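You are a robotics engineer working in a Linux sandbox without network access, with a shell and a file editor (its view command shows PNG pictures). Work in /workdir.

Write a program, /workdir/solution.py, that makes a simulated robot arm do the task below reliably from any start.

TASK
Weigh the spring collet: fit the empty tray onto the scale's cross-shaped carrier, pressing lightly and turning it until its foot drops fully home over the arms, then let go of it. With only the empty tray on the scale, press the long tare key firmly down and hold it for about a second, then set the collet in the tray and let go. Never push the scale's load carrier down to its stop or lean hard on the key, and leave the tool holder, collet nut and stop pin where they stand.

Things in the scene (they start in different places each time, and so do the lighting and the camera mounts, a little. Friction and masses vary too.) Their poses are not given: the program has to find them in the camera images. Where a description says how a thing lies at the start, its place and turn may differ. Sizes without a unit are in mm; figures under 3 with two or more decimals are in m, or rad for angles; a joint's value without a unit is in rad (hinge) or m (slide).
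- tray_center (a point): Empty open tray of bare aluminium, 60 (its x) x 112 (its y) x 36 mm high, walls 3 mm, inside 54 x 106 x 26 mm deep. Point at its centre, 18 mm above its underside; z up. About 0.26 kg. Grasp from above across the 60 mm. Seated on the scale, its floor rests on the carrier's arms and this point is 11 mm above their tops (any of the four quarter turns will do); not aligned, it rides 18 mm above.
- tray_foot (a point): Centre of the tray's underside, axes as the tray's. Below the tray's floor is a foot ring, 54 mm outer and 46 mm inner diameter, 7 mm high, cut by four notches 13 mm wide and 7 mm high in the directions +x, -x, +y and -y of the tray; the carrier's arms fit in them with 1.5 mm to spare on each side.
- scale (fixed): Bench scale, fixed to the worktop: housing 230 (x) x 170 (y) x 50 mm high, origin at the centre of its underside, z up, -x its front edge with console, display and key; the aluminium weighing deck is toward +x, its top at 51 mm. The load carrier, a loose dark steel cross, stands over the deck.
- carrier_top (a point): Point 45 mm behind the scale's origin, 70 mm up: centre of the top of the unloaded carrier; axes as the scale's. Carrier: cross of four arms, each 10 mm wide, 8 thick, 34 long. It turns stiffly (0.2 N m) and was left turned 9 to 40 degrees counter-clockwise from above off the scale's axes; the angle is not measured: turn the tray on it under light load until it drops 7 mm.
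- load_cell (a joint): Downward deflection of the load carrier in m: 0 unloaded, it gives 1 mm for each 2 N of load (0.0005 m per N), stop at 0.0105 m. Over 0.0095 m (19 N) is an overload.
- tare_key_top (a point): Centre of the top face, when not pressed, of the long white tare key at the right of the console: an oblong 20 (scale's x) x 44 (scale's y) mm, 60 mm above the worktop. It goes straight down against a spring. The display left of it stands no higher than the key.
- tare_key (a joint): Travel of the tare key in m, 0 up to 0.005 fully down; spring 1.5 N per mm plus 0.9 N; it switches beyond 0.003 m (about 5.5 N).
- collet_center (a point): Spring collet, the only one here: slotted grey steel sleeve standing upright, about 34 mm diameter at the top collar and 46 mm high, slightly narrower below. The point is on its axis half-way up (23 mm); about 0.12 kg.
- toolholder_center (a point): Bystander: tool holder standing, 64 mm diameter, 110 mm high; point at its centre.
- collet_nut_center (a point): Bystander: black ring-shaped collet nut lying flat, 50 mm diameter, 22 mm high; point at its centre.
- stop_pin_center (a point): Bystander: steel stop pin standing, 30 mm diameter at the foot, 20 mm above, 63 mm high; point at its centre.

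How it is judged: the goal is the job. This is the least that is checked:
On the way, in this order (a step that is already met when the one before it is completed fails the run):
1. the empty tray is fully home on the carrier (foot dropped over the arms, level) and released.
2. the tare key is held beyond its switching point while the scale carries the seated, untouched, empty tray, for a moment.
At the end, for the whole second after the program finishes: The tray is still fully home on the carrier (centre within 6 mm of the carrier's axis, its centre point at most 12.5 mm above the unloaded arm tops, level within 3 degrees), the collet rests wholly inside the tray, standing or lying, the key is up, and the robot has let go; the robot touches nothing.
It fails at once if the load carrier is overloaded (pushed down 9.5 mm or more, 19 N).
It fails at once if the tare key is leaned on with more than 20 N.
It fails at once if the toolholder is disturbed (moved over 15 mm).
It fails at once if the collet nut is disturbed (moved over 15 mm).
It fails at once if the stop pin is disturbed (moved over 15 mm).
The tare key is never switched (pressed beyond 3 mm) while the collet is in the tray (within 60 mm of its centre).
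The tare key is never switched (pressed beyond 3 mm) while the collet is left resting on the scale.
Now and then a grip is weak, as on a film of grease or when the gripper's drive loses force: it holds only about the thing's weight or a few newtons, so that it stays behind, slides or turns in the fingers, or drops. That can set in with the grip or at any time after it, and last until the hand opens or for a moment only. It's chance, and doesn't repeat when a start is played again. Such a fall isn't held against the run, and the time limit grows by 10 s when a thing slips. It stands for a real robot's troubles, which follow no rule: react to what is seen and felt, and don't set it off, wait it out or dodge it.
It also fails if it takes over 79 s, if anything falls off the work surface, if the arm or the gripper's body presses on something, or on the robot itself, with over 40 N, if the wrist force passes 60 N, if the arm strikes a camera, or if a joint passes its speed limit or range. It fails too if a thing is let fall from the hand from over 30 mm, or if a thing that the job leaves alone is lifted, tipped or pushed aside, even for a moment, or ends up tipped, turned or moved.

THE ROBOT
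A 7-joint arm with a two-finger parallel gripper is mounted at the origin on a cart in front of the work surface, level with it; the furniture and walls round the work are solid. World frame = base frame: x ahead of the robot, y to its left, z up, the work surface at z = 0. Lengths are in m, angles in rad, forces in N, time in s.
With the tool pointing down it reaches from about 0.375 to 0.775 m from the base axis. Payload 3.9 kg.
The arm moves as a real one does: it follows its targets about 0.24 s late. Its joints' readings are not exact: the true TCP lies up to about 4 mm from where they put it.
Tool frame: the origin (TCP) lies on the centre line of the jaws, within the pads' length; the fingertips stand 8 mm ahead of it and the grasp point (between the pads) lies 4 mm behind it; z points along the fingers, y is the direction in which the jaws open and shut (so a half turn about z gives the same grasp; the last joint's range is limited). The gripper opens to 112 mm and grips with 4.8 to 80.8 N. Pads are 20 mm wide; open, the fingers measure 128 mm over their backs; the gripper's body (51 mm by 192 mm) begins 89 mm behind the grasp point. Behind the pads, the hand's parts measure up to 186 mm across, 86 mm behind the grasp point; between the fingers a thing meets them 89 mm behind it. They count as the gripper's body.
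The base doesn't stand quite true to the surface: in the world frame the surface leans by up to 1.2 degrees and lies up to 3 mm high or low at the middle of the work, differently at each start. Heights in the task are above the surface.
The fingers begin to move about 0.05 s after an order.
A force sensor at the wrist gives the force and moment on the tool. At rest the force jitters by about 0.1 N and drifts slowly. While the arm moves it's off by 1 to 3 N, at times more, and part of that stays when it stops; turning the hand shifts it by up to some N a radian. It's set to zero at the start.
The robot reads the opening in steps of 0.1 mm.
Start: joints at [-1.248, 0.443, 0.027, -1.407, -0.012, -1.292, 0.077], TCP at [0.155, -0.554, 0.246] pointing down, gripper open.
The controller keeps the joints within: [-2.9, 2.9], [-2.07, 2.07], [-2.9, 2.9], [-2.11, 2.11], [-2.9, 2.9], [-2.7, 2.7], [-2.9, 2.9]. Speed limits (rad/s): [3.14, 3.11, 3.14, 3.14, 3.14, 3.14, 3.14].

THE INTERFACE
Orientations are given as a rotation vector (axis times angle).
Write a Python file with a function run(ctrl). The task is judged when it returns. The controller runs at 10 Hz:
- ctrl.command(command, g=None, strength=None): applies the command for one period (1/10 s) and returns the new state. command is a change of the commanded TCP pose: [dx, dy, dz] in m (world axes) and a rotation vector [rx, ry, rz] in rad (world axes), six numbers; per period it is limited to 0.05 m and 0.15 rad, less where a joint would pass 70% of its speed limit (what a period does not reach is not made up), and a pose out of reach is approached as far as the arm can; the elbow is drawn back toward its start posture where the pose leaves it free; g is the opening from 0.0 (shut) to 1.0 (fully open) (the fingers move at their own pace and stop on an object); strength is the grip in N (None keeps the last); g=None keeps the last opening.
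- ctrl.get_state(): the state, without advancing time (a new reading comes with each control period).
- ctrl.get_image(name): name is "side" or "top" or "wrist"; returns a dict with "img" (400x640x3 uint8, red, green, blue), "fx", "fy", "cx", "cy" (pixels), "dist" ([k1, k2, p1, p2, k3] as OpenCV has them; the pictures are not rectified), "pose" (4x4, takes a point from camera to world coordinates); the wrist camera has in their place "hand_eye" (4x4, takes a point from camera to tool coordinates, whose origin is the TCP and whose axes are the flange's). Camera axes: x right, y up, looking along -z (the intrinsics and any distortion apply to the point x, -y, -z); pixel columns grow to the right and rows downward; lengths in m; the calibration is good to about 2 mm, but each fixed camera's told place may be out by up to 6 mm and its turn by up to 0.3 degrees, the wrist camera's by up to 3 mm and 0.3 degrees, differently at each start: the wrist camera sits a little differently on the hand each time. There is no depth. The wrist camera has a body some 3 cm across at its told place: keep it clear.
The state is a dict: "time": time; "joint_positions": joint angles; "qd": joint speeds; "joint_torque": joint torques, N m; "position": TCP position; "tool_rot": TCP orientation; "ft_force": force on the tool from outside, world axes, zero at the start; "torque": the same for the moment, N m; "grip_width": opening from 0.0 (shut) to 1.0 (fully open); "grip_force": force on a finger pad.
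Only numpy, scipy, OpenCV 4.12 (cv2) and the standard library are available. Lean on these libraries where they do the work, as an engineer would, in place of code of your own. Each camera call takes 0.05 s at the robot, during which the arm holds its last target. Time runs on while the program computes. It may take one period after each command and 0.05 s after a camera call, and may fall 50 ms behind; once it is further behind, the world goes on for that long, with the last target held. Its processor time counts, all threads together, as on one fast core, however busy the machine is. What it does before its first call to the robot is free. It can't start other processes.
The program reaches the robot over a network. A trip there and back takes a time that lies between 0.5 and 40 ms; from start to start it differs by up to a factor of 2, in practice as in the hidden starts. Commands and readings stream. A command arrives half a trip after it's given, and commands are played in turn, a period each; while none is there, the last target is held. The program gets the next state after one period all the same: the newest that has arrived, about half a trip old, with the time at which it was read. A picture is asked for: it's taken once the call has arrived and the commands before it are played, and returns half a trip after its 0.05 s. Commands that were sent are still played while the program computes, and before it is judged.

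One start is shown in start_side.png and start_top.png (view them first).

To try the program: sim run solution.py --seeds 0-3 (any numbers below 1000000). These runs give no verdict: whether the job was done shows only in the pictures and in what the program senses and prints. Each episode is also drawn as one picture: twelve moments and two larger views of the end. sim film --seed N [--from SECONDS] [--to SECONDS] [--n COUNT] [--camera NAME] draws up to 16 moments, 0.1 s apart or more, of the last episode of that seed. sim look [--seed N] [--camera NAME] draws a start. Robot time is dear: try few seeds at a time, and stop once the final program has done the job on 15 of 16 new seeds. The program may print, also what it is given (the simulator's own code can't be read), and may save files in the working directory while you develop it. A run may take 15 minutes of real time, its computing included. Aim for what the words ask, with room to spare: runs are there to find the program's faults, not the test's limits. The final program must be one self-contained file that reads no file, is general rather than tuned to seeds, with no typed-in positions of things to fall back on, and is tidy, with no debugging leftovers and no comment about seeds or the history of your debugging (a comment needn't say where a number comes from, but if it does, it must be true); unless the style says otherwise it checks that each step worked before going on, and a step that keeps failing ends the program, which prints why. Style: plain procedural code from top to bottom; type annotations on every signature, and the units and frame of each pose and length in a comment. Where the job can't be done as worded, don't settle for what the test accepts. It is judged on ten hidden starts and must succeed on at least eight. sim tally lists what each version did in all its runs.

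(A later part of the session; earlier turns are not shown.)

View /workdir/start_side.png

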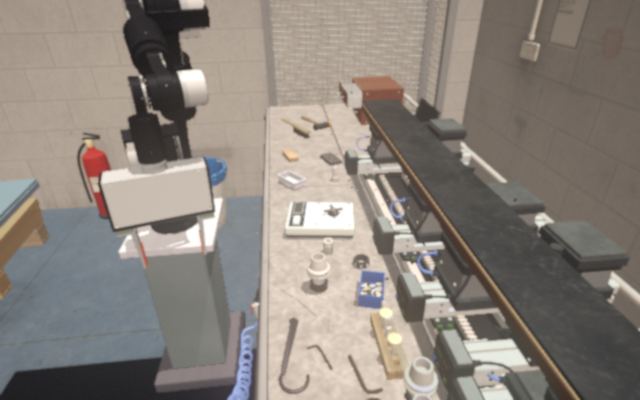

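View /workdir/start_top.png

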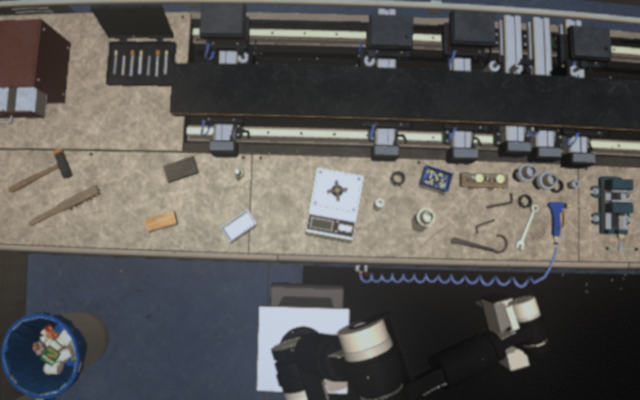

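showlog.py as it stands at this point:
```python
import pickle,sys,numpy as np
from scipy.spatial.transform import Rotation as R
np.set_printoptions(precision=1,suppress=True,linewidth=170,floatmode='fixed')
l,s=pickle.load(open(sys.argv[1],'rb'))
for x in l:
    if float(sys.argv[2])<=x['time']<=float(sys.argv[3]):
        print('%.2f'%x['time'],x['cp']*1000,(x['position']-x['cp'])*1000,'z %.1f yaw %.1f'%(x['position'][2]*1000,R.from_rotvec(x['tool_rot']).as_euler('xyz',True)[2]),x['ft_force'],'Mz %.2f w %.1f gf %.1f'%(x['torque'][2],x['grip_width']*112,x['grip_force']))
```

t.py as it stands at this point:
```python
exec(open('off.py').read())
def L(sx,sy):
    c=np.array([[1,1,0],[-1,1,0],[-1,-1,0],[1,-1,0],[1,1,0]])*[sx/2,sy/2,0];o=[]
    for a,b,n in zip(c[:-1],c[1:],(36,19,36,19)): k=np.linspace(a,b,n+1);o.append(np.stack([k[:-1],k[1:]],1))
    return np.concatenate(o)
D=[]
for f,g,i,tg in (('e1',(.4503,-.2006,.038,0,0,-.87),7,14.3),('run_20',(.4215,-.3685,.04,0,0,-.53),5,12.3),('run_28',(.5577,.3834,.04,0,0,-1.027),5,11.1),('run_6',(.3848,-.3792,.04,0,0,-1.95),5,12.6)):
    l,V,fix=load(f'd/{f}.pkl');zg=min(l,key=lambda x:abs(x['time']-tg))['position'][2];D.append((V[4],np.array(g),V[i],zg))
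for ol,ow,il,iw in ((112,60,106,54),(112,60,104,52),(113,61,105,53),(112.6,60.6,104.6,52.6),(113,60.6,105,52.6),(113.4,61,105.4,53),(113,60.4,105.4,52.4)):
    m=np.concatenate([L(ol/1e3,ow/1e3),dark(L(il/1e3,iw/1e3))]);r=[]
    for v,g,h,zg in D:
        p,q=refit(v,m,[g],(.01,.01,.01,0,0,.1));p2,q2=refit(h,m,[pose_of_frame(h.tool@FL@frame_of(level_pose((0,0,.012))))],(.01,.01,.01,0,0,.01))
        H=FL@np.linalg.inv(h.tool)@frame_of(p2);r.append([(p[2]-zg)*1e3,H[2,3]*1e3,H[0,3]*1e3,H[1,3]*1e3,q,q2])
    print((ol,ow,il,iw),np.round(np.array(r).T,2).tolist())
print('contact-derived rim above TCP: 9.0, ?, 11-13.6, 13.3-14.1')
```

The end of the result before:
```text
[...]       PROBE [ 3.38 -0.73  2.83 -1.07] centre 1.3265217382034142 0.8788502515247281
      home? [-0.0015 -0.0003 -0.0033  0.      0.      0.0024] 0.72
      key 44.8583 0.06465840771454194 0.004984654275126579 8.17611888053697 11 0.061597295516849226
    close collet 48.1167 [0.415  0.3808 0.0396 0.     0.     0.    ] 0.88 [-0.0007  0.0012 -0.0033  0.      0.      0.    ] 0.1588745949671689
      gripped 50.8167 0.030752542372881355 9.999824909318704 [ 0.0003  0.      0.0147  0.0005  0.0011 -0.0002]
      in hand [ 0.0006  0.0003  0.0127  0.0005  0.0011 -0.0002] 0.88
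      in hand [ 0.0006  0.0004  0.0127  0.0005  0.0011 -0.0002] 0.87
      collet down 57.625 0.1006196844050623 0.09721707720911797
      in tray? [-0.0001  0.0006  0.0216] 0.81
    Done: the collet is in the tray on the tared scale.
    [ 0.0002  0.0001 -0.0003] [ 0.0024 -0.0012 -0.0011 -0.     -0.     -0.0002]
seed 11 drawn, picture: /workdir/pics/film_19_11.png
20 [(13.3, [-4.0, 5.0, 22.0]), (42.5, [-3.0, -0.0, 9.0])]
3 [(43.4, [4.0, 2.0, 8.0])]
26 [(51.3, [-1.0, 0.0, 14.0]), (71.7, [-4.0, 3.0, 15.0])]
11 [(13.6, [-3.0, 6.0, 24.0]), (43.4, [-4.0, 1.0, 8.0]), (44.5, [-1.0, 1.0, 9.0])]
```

```bash
cd /workdir; python3 showlog.py d/run_26.pkl 48.3 52.3; echo; python3 showlog.py d/run_26.pkl 68.8 72.2; echo; python3 showlog.py d/run_20.pkl 12.7 13.9; cat > t.py <<'E'
exec(open('off.py').read())
o=[]
l,V,fix=load('d/run_3.pkl')
for i in (4,5,7): o.append(crop(V[i],None,None))
o.append(crop(V[8],COLLET,level_pose((.4893,-.2405,.0402)),(290,150,420,260),3.8))
l,V,fix=load('d/run_26.pkl')
for i in (4,5,7,11): o.append(crop(V[i],None,None,(220,20,480,240) if i>6 else (220,90,480,310)))
sheet(o,4)
E
python3 t.py
```

View /workdir/m.png

```text
48.33 [604.5 -42.6  90.4] [-1.9 -1.9  2.2] z 92.6 yaw 27.7 [-0.1  0.1 -2.6] Mz -0.01 w 59.8 gf 40.0
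48.43 [604.5 -42.6  90.4] [-0.8 -0.9  1.5] z 91.9 yaw 27.8 [-0.2  0.0 -2.6] Mz -0.00 w 59.8 gf 40.0
48.53 [604.5 -42.6  90.4] [-0.1 -0.2  1.3] z 91.6 yaw 27.9 [-0.0 -0.1 -2.2] Mz 0.01 w 59.8 gf 40.0
48.63 [604.5 -42.6  90.4] [0.4 0.4 1.2] z 91.6 yaw 28.0 [ 0.1 -0.0 -2.3] Mz 0.01 w 59.8 gf 40.0
48.73 [604.5 -42.6  90.4] [0.7 0.9 1.1] z 91.5 yaw 28.0 [ 0.1  0.1 -2.4] Mz 0.01 w 59.8 gf 40.0
48.83 [604.5 -42.6  90.4] [0.9 1.3 1.1] z 91.5 yaw 28.1 [-0.2 -0.1 -2.1] Mz -0.01 w 59.8 gf 40.0
48.93 [604.5 -42.6  90.4] [1.1 1.8 1.0] z 91.4 yaw 28.1 [-0.2  0.1 -2.3] Mz -0.01 w 59.8 gf 40.0
49.03 [604.5 -42.6  90.4] [1.3 2.0 1.0] z 91.3 yaw 28.1 [-0.1  0.2 -2.4] Mz 0.00 w 59.8 gf 40.0
49.13 [604.5 -42.6  90.4] [1.3 1.2 0.9] z 91.3 yaw 28.1 [-0.2  0.1 -2.2] Mz -0.01 w 59.8 gf 40.0
49.23 [604.5 -42.6  90.4] [1.1 0.4 0.7] z 91.1 yaw 28.0 [-0.4  0.0 -2.6] Mz -0.01 w 59.8 gf 40.0
49.33 [604.5 -42.6  90.4] [0.4 0.0 0.3] z 90.6 yaw 28.0 [-0.1  0.1 -2.3] Mz 0.00 w 59.8 gf 40.0
49.43 [604.5 -42.6  90.4] [ 0.2 -0.2  0.0] z 90.4 yaw 27.9 [-0.0 -0.0 -2.5] Mz -0.01 w 59.8 gf 40.0
49.53 [604.5 -42.7  90.5] [ 0.0 -0.3 -0.2] z 90.2 yaw 27.9 [-0.1  0.1 -2.5] Mz -0.00 w 59.8 gf 40.0
49.63 [604.5 -42.7  90.5] [-0.1 -0.3 -0.4] z 90.1 yaw 27.9 [-0.2  0.2 -2.3] Mz -0.00 w 59.8 gf 40.0
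49.73 [604.5 -42.7  85.6] [-0.2 -0.3  4.4] z 90.0 yaw 27.9 [-0.2  0.0 -2.2] Mz -0.01 w 59.8 gf 40.0
49.83 [604.5 -42.7  85.5] [ 0.1 -0.4  4.1] z 89.5 yaw 27.9 [-0.2  0.0 -1.5] Mz -0.00 w 59.8 gf 40.0
49.93 [604.5 -42.7  86.7] [ 0.3 -0.4  2.2] z 89.0 yaw 27.9 [-0.3  0.1 -0.6] Mz -0.00 w 59.8 gf 40.0
50.03 [604.5 -42.7  86.6] [ 0.4 -0.4  2.0] z 88.7 yaw 27.9 [-0.4  0.1 -0.1] Mz -0.00 w 59.8 gf 40.0
50.13 [604.5 -42.7  86.6] [ 0.5 -0.5  2.0] z 88.7 yaw 27.9 [-0.5  0.2  0.1] Mz 0.00 w 59.8 gf 40.0
50.23 [604.5 -42.7  86.7] [ 0.5 -0.4  1.8] z 88.5 yaw 27.9 [-0.5  0.1  0.3] Mz -0.00 w 59.8 gf 40.0
50.33 [604.5 -42.7  86.6] [ 0.5 -0.5  1.8] z 88.4 yaw 27.9 [-0.5  0.1  0.3] Mz -0.01 w 59.8 gf 40.0
50.43 [604.5 -42.7  86.6] [ 0.5 -0.5  1.8] z 88.4 yaw 27.9 [-0.5 -0.0  0.6] Mz -0.01 w 59.8 gf 40.0
50.53 [604.5 -42.7  86.7] [ 0.5 -0.4  1.3] z 87.9 yaw 27.9 [-0.3 -0.0  1.5] Mz -0.01 w 59.8 gf 40.0
50.63 [604.5 -42.7  86.6] [ 0.5 -0.4  0.9] z 87.6 yaw 27.9 [-0.2  0.1  2.1] Mz -0.02 w 59.8 gf 40.0
50.73 [604.5 -42.6  86.6] [ 0.4 -0.5  0.8] z 87.4 yaw 28.1 [0.3 0.2 2.5] Mz -0.03 w 59.8 gf 40.0
50.83 [604.5 -42.6  86.6] [ 0.2 -0.4  0.4] z 87.0 yaw 28.7 [ 0.2 -0.1  3.1] Mz -0.03 w 59.8 gf 40.0
50.93 [604.6 -42.6  86.6] [ 0.1 -0.4  0.1] z 86.6 yaw 29.6 [0.6 0.2 3.9] Mz -0.03 w 59.8 gf 40.0
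51.03 [604.6 -42.6  86.5] [-0.1 -0.5 -0.4] z 86.1 yaw 30.5 [-0.2  0.0  4.7] Mz -0.04 w 59.8 gf 40.0
51.13 [604.6 -42.6  86.4] [-0.1 -0.6 -0.6] z 85.8 yaw 31.4 [-1.3  0.6 10.9] Mz -0.06 w 59.8 gf 40.0
51.23 [604.6 -42.6  86.8] [ 0.0 -0.8 -1.3] z 85.6 yaw 32.4 [-0.7 -0.2 11.8] Mz -0.01 w 59.8 gf 40.0
51.33 [604.6 -42.6  86.6] [ 0.1 -1.0 -1.3] z 85.3 yaw 33.4 [-1.2  0.0 13.8] Mz -0.06 w 59.8 gf 40.0
51.43 [604.6 -42.5  86.3] [ 0.1 -1.0 -1.4] z 84.9 yaw 34.4 [-0.6 -0.2 11.0] Mz -0.01 w 59.8 gf 40.0
51.53 [604.6 -42.5  85.9] [-0.5  0.0 -2.2] z 83.6 yaw 35.4 [ 1.7  0.4 -2.4] Mz 0.07 w 59.8 gf 40.0
51.63 [604.6 -42.5  79.1] [-0.8  0.3  4.0] z 83.1 yaw 36.4 [ 1.7  1.0 -1.9] Mz 0.05 w 59.8 gf 40.0
51.73 [604.6 -42.5  78.6] [-1.0  0.1  3.6] z 82.3 yaw 37.4 [ 0.3  1.0 -0.9] Mz 0.02 w 59.8 gf 40.0
51.83 [604.6 -42.5  79.8] [-0.8 -0.4  1.6] z 81.5 yaw 38.1 [-0.3  0.3  0.5] Mz -0.00 w 59.8 gf 40.0
51.93 [604.6 -42.5  79.7] [-0.4 -0.6  1.4] z 81.1 yaw 38.4 [-0.8  0.2  0.9] Mz -0.02 w 59.8 gf 40.0
52.03 [604.6 -42.5  79.5] [-0.1 -0.6  1.6] z 81.1 yaw 38.6 [-0.8  0.0  0.9] Mz -0.01 w 59.8 gf 40.0
52.13 [604.6 -42.5  79.5] [ 0.2 -0.6  1.6] z 81.1 yaw 38.8 [-1.0  0.2  1.0] Mz -0.01 w 59.8 gf 40.0
52.23 [604.6 -42.5  79.8] [ 0.3 -0.6  1.3] z 81.1 yaw 38.8 [-0.7  0.1  1.1] Mz -0.01 w 59.8 gf 40.0

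68.80 [ 484.6 -100.3   68.3] [0.2 0.3 0.8] z 69.0 yaw 4.3 [ 0.0  0.2 -0.0] Mz 0.00 w 0.5 gf 0.0
68.90 [ 484.5 -100.4   68.2] [0.2 0.6 0.7] z 68.9 yaw 4.3 [ 0.1  0.1 -0.0] Mz -0.00 w 0.5 gf 0.0
69.00 [ 484.5 -100.5   68.2] [0.2 0.5 0.6] z 68.8 yaw 4.3 [ 0.2  0.0 -0.3] Mz -0.01 w 0.5 gf 0.0
69.10 [ 484.5 -100.6   68.2] [0.1 0.2 0.5] z 68.7 yaw 4.3 [ 0.0  0.0 -0.1] Mz 0.00 w 0.5 gf 0.0
69.20 [ 484.5 -100.7   68.2] [0.1 0.1 0.4] z 68.7 yaw 4.3 [-0.1  0.3 -0.2] Mz -0.01 w 0.5 gf 0.0
69.30 [ 484.5 -100.8   68.3] [-0.0 -0.1  0.3] z 68.6 yaw 4.3 [ 0.1  0.2 -0.1] Mz -0.01 w 0.5 gf 0.0
69.40 [ 484.5 -100.8   68.3] [-0.1 -0.2  0.2] z 68.5 yaw 4.3 [ 0.2  0.2 -0.2] Mz -0.01 w 0.5 gf 0.0
69.50 [ 484.5 -100.8   64.4] [-0.1 -0.3  4.0] z 68.4 yaw 4.3 [ 0.0  0.2 -0.2] Mz -0.01 w 0.5 gf 0.0
69.60 [ 484.5 -100.8   64.3] [ 0.2 -0.3  3.8] z 68.1 yaw 4.3 [-0.1  0.3  0.1] Mz -0.01 w 0.5 gf 0.0
69.70 [ 484.5 -100.8   64.0] [ 0.4 -0.4  3.1] z 67.1 yaw 4.3 [-0.1  0.1  0.0] Mz -0.01 w 0.5 gf 0.0
69.80 [ 484.5 -100.8   63.0] [ 0.2 -0.3  2.9] z 65.9 yaw 4.3 [0.0 0.2 0.5] Mz -0.01 w 0.5 gf 0.4
69.90 [ 484.5 -100.8   61.8] [ 0.2 -0.4  3.3] z 65.1 yaw 4.3 [-0.2  0.6  2.0] Mz -0.00 w 0.5 gf 1.0
70.00 [ 484.5 -100.8   61.0] [ 0.2 -0.3  3.2] z 64.2 yaw 4.3 [-0.4  0.7  3.3] Mz -0.01 w 0.5 gf 1.6
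70.10 [ 484.5 -100.8   60.3] [ 0.1 -0.4  2.9] z 63.3 yaw 4.3 [-0.6  0.8  4.7] Mz -0.01 w 0.5 gf 2.3
70.20 [ 484.5 -100.8   60.2] [ 0.2 -0.4  2.2] z 62.4 yaw 4.3 [-0.8  1.1  5.9] Mz -0.01 w 0.5 gf 2.9
70.30 [ 484.5 -100.8   59.9] [ 0.1 -0.4  1.9] z 61.8 yaw 4.3 [-1.0  0.9  6.6] Mz -0.02 w 0.5 gf 3.4
70.40 [ 484.5 -100.8   59.7] [ 0.2 -0.4  1.8] z 61.4 yaw 4.3 [-1.2  1.0  7.2] Mz -0.01 w 0.5 gf 3.7
70.50 [ 484.5 -100.8   59.7] [ 0.2 -0.4  1.5] z 61.1 yaw 4.3 [-1.2  1.0  7.7] Mz -0.01 w 0.5 gf 3.9
70.60 [ 484.5 -100.8   59.7] [ 0.2 -0.4  1.3] z 60.9 yaw 4.4 [-1.3  1.1  7.9] Mz -0.01 w 0.5 gf 4.0
70.70 [ 484.5 -100.8   59.6] [ 0.2 -0.4  1.3] z 60.9 yaw 4.3 [-1.3  1.1  8.1] Mz -0.01 w 0.5 gf 4.1
70.80 [ 484.5 -100.8   59.6] [ 0.2 -0.4  1.2] z 60.8 yaw 4.4 [-1.5  1.3  9.4] Mz -0.01 w 0.5 gf 4.7
70.90 [ 484.5 -100.8   60.2] [ 0.2 -0.4  0.5] z 60.8 yaw 4.3 [-1.9  1.3 10.7] Mz -0.01 w 0.5 gf 5.3
71.00 [ 484.5 -100.8   60.9] [ 0.2 -0.4 -0.1] z 60.8 yaw 4.3 [-2.4  1.7 11.4] Mz -0.02 w 0.5 gf 5.7
71.10 [ 484.5 -100.8   61.2] [ 0.1 -0.4 -0.5] z 60.7 yaw 4.3 [-3.0  1.9 12.1] Mz -0.02 w 0.5 gf 6.1
71.20 [ 484.5 -100.8   61.6] [ 0.2 -0.4 -0.8] z 60.7 yaw 4.3 [-3.7  2.2 12.8] Mz -0.02 w 0.5 gf 6.4
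71.30 [ 484.5 -100.8   62.0] [ 0.2 -0.4 -1.2] z 60.7 yaw 4.3 [-4.2  2.5 13.5] Mz -0.02 w 0.5 gf 6.7
71.40 [ 484.5 -100.8   62.1] [ 0.2 -0.4 -1.4] z 60.7 yaw 4.3 [-4.9  2.6 14.0] Mz -0.02 w 0.5 gf 7.1
71.50 [ 484.5 -100.8   62.1] [ 0.2 -0.4 -1.4] z 60.7 yaw 4.3 [-4.2  2.6 14.3] Mz -0.02 w 0.5 gf 7.2
71.60 [ 484.5 -100.8   62.1] [ 0.2 -0.4 -1.4] z 60.7 yaw 4.3 [-3.7  2.6 14.4] Mz -0.01 w 0.5 gf 7.3
71.70 [ 484.5 -100.8   63.1] [ 0.2 -0.4 -2.5] z 60.7 yaw 4.3 [-4.3  2.8 15.1] Mz -0.02 w 0.5 gf 7.7
71.80 [ 484.5 -100.8   65.2] [ 0.2 -0.4 -4.5] z 60.7 yaw 4.3 [-2.8  2.5 15.1] Mz -0.01 w 0.5 gf 7.6
71.90 [ 484.5 -100.8   67.2] [ 0.1 -0.4 -6.6] z 60.7 yaw 4.4 [-0.4  2.2 14.5] Mz -0.02 w 0.5 gf 7.2
72.00 [ 484.5 -100.8   68.3] [ 0.1 -0.4 -7.4] z 60.9 yaw 4.4 [2.4 1.0 8.0] Mz -0.01 w 0.5 gf 4.0
72.10 [ 484.5 -100.8   75.0] [  0.1  -0.4 -13.2] z 61.8 yaw 4.4 [4.5 0.8 6.6] Mz 0.01 w 0.5 gf 3.4
72.20 [ 484.5 -100.8   95.3] [ -0.5  -0.4 -31.3] z 64.0 yaw 4.4 [ 3.7 -0.7  2.7] Mz 0.02 w 0.5 gf 1.7

12.78 [ 420.3 -368.3   25.0] [ 0.1 -0.4  0.9] z 25.9 yaw -30.4 [-0.5 -0.1 -0.0] Mz -0.01 w 73.0 gf 0.0
12.88 [ 420.3 -368.3   25.0] [ 0.0 -0.4  0.7] z 25.7 yaw -30.4 [-0.5 -0.2 -0.1] Mz -0.00 w 62.4 gf 0.0
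12.98 [ 420.3 -368.3   25.0] [-0.0 -0.4  0.6] z 25.6 yaw -30.4 [-1.8  1.9  8.0] Mz -0.00 w 59.9 gf 10.0
13.08 [ 420.3 -368.3   25.0] [ 0.1 -0.5  0.6] z 25.6 yaw -30.4 [-2.5  3.1 13.9] Mz -0.01 w 59.9 gf 10.0
13.18 [ 420.3 -368.3   25.9] [ 0.1 -0.6 -0.3] z 25.6 yaw -30.4 [-3.3  4.2 19.0] Mz -0.01 w 59.9 gf 10.0
13.28 [ 420.3 -368.3   28.5] [ 0.2 -0.6 -3.0] z 25.5 yaw -30.4 [-3.9  5.0 22.3] Mz -0.01 w 59.9 gf 10.0
13.38 [ 420.3 -368.3   33.0] [ 0.2 -0.7 -7.5] z 25.5 yaw -30.4 [-3.5  5.0 21.6] Mz 0.00 w 59.9 gf 10.0
13.48 [ 420.3 -368.3   37.4] [  0.2  -0.7 -11.9] z 25.5 yaw -30.4 [-0.1 -0.8 -1.4] Mz -0.00 w 59.9 gf 10.0
13.58 [ 420.3 -368.3   40.1] [ -1.0   0.5 -13.1] z 27.0 yaw -30.4 [-0.5 -0.1 -2.8] Mz -0.01 w 59.9 gf 10.0
13.68 [ 420.3 -368.3   41.0] [-2.0  1.1 -9.7] z 31.3 yaw -30.4 [-0.5 -0.3 -2.4] Mz 0.00 w 59.9 gf 10.0
13.78 [ 420.3 -368.3   41.0] [-2.3  1.3 -5.5] z 35.4 yaw -30.4 [-0.3 -0.5 -2.1] Mz -0.01 w 59.8 gf 40.0
13.88 [ 420.3 -368.3   41.0] [-1.7  0.9 -2.6] z 38.4 yaw -30.4 [-0.4 -0.4 -2.3] Mz 0.00 w 59.8 gf 40.0
```

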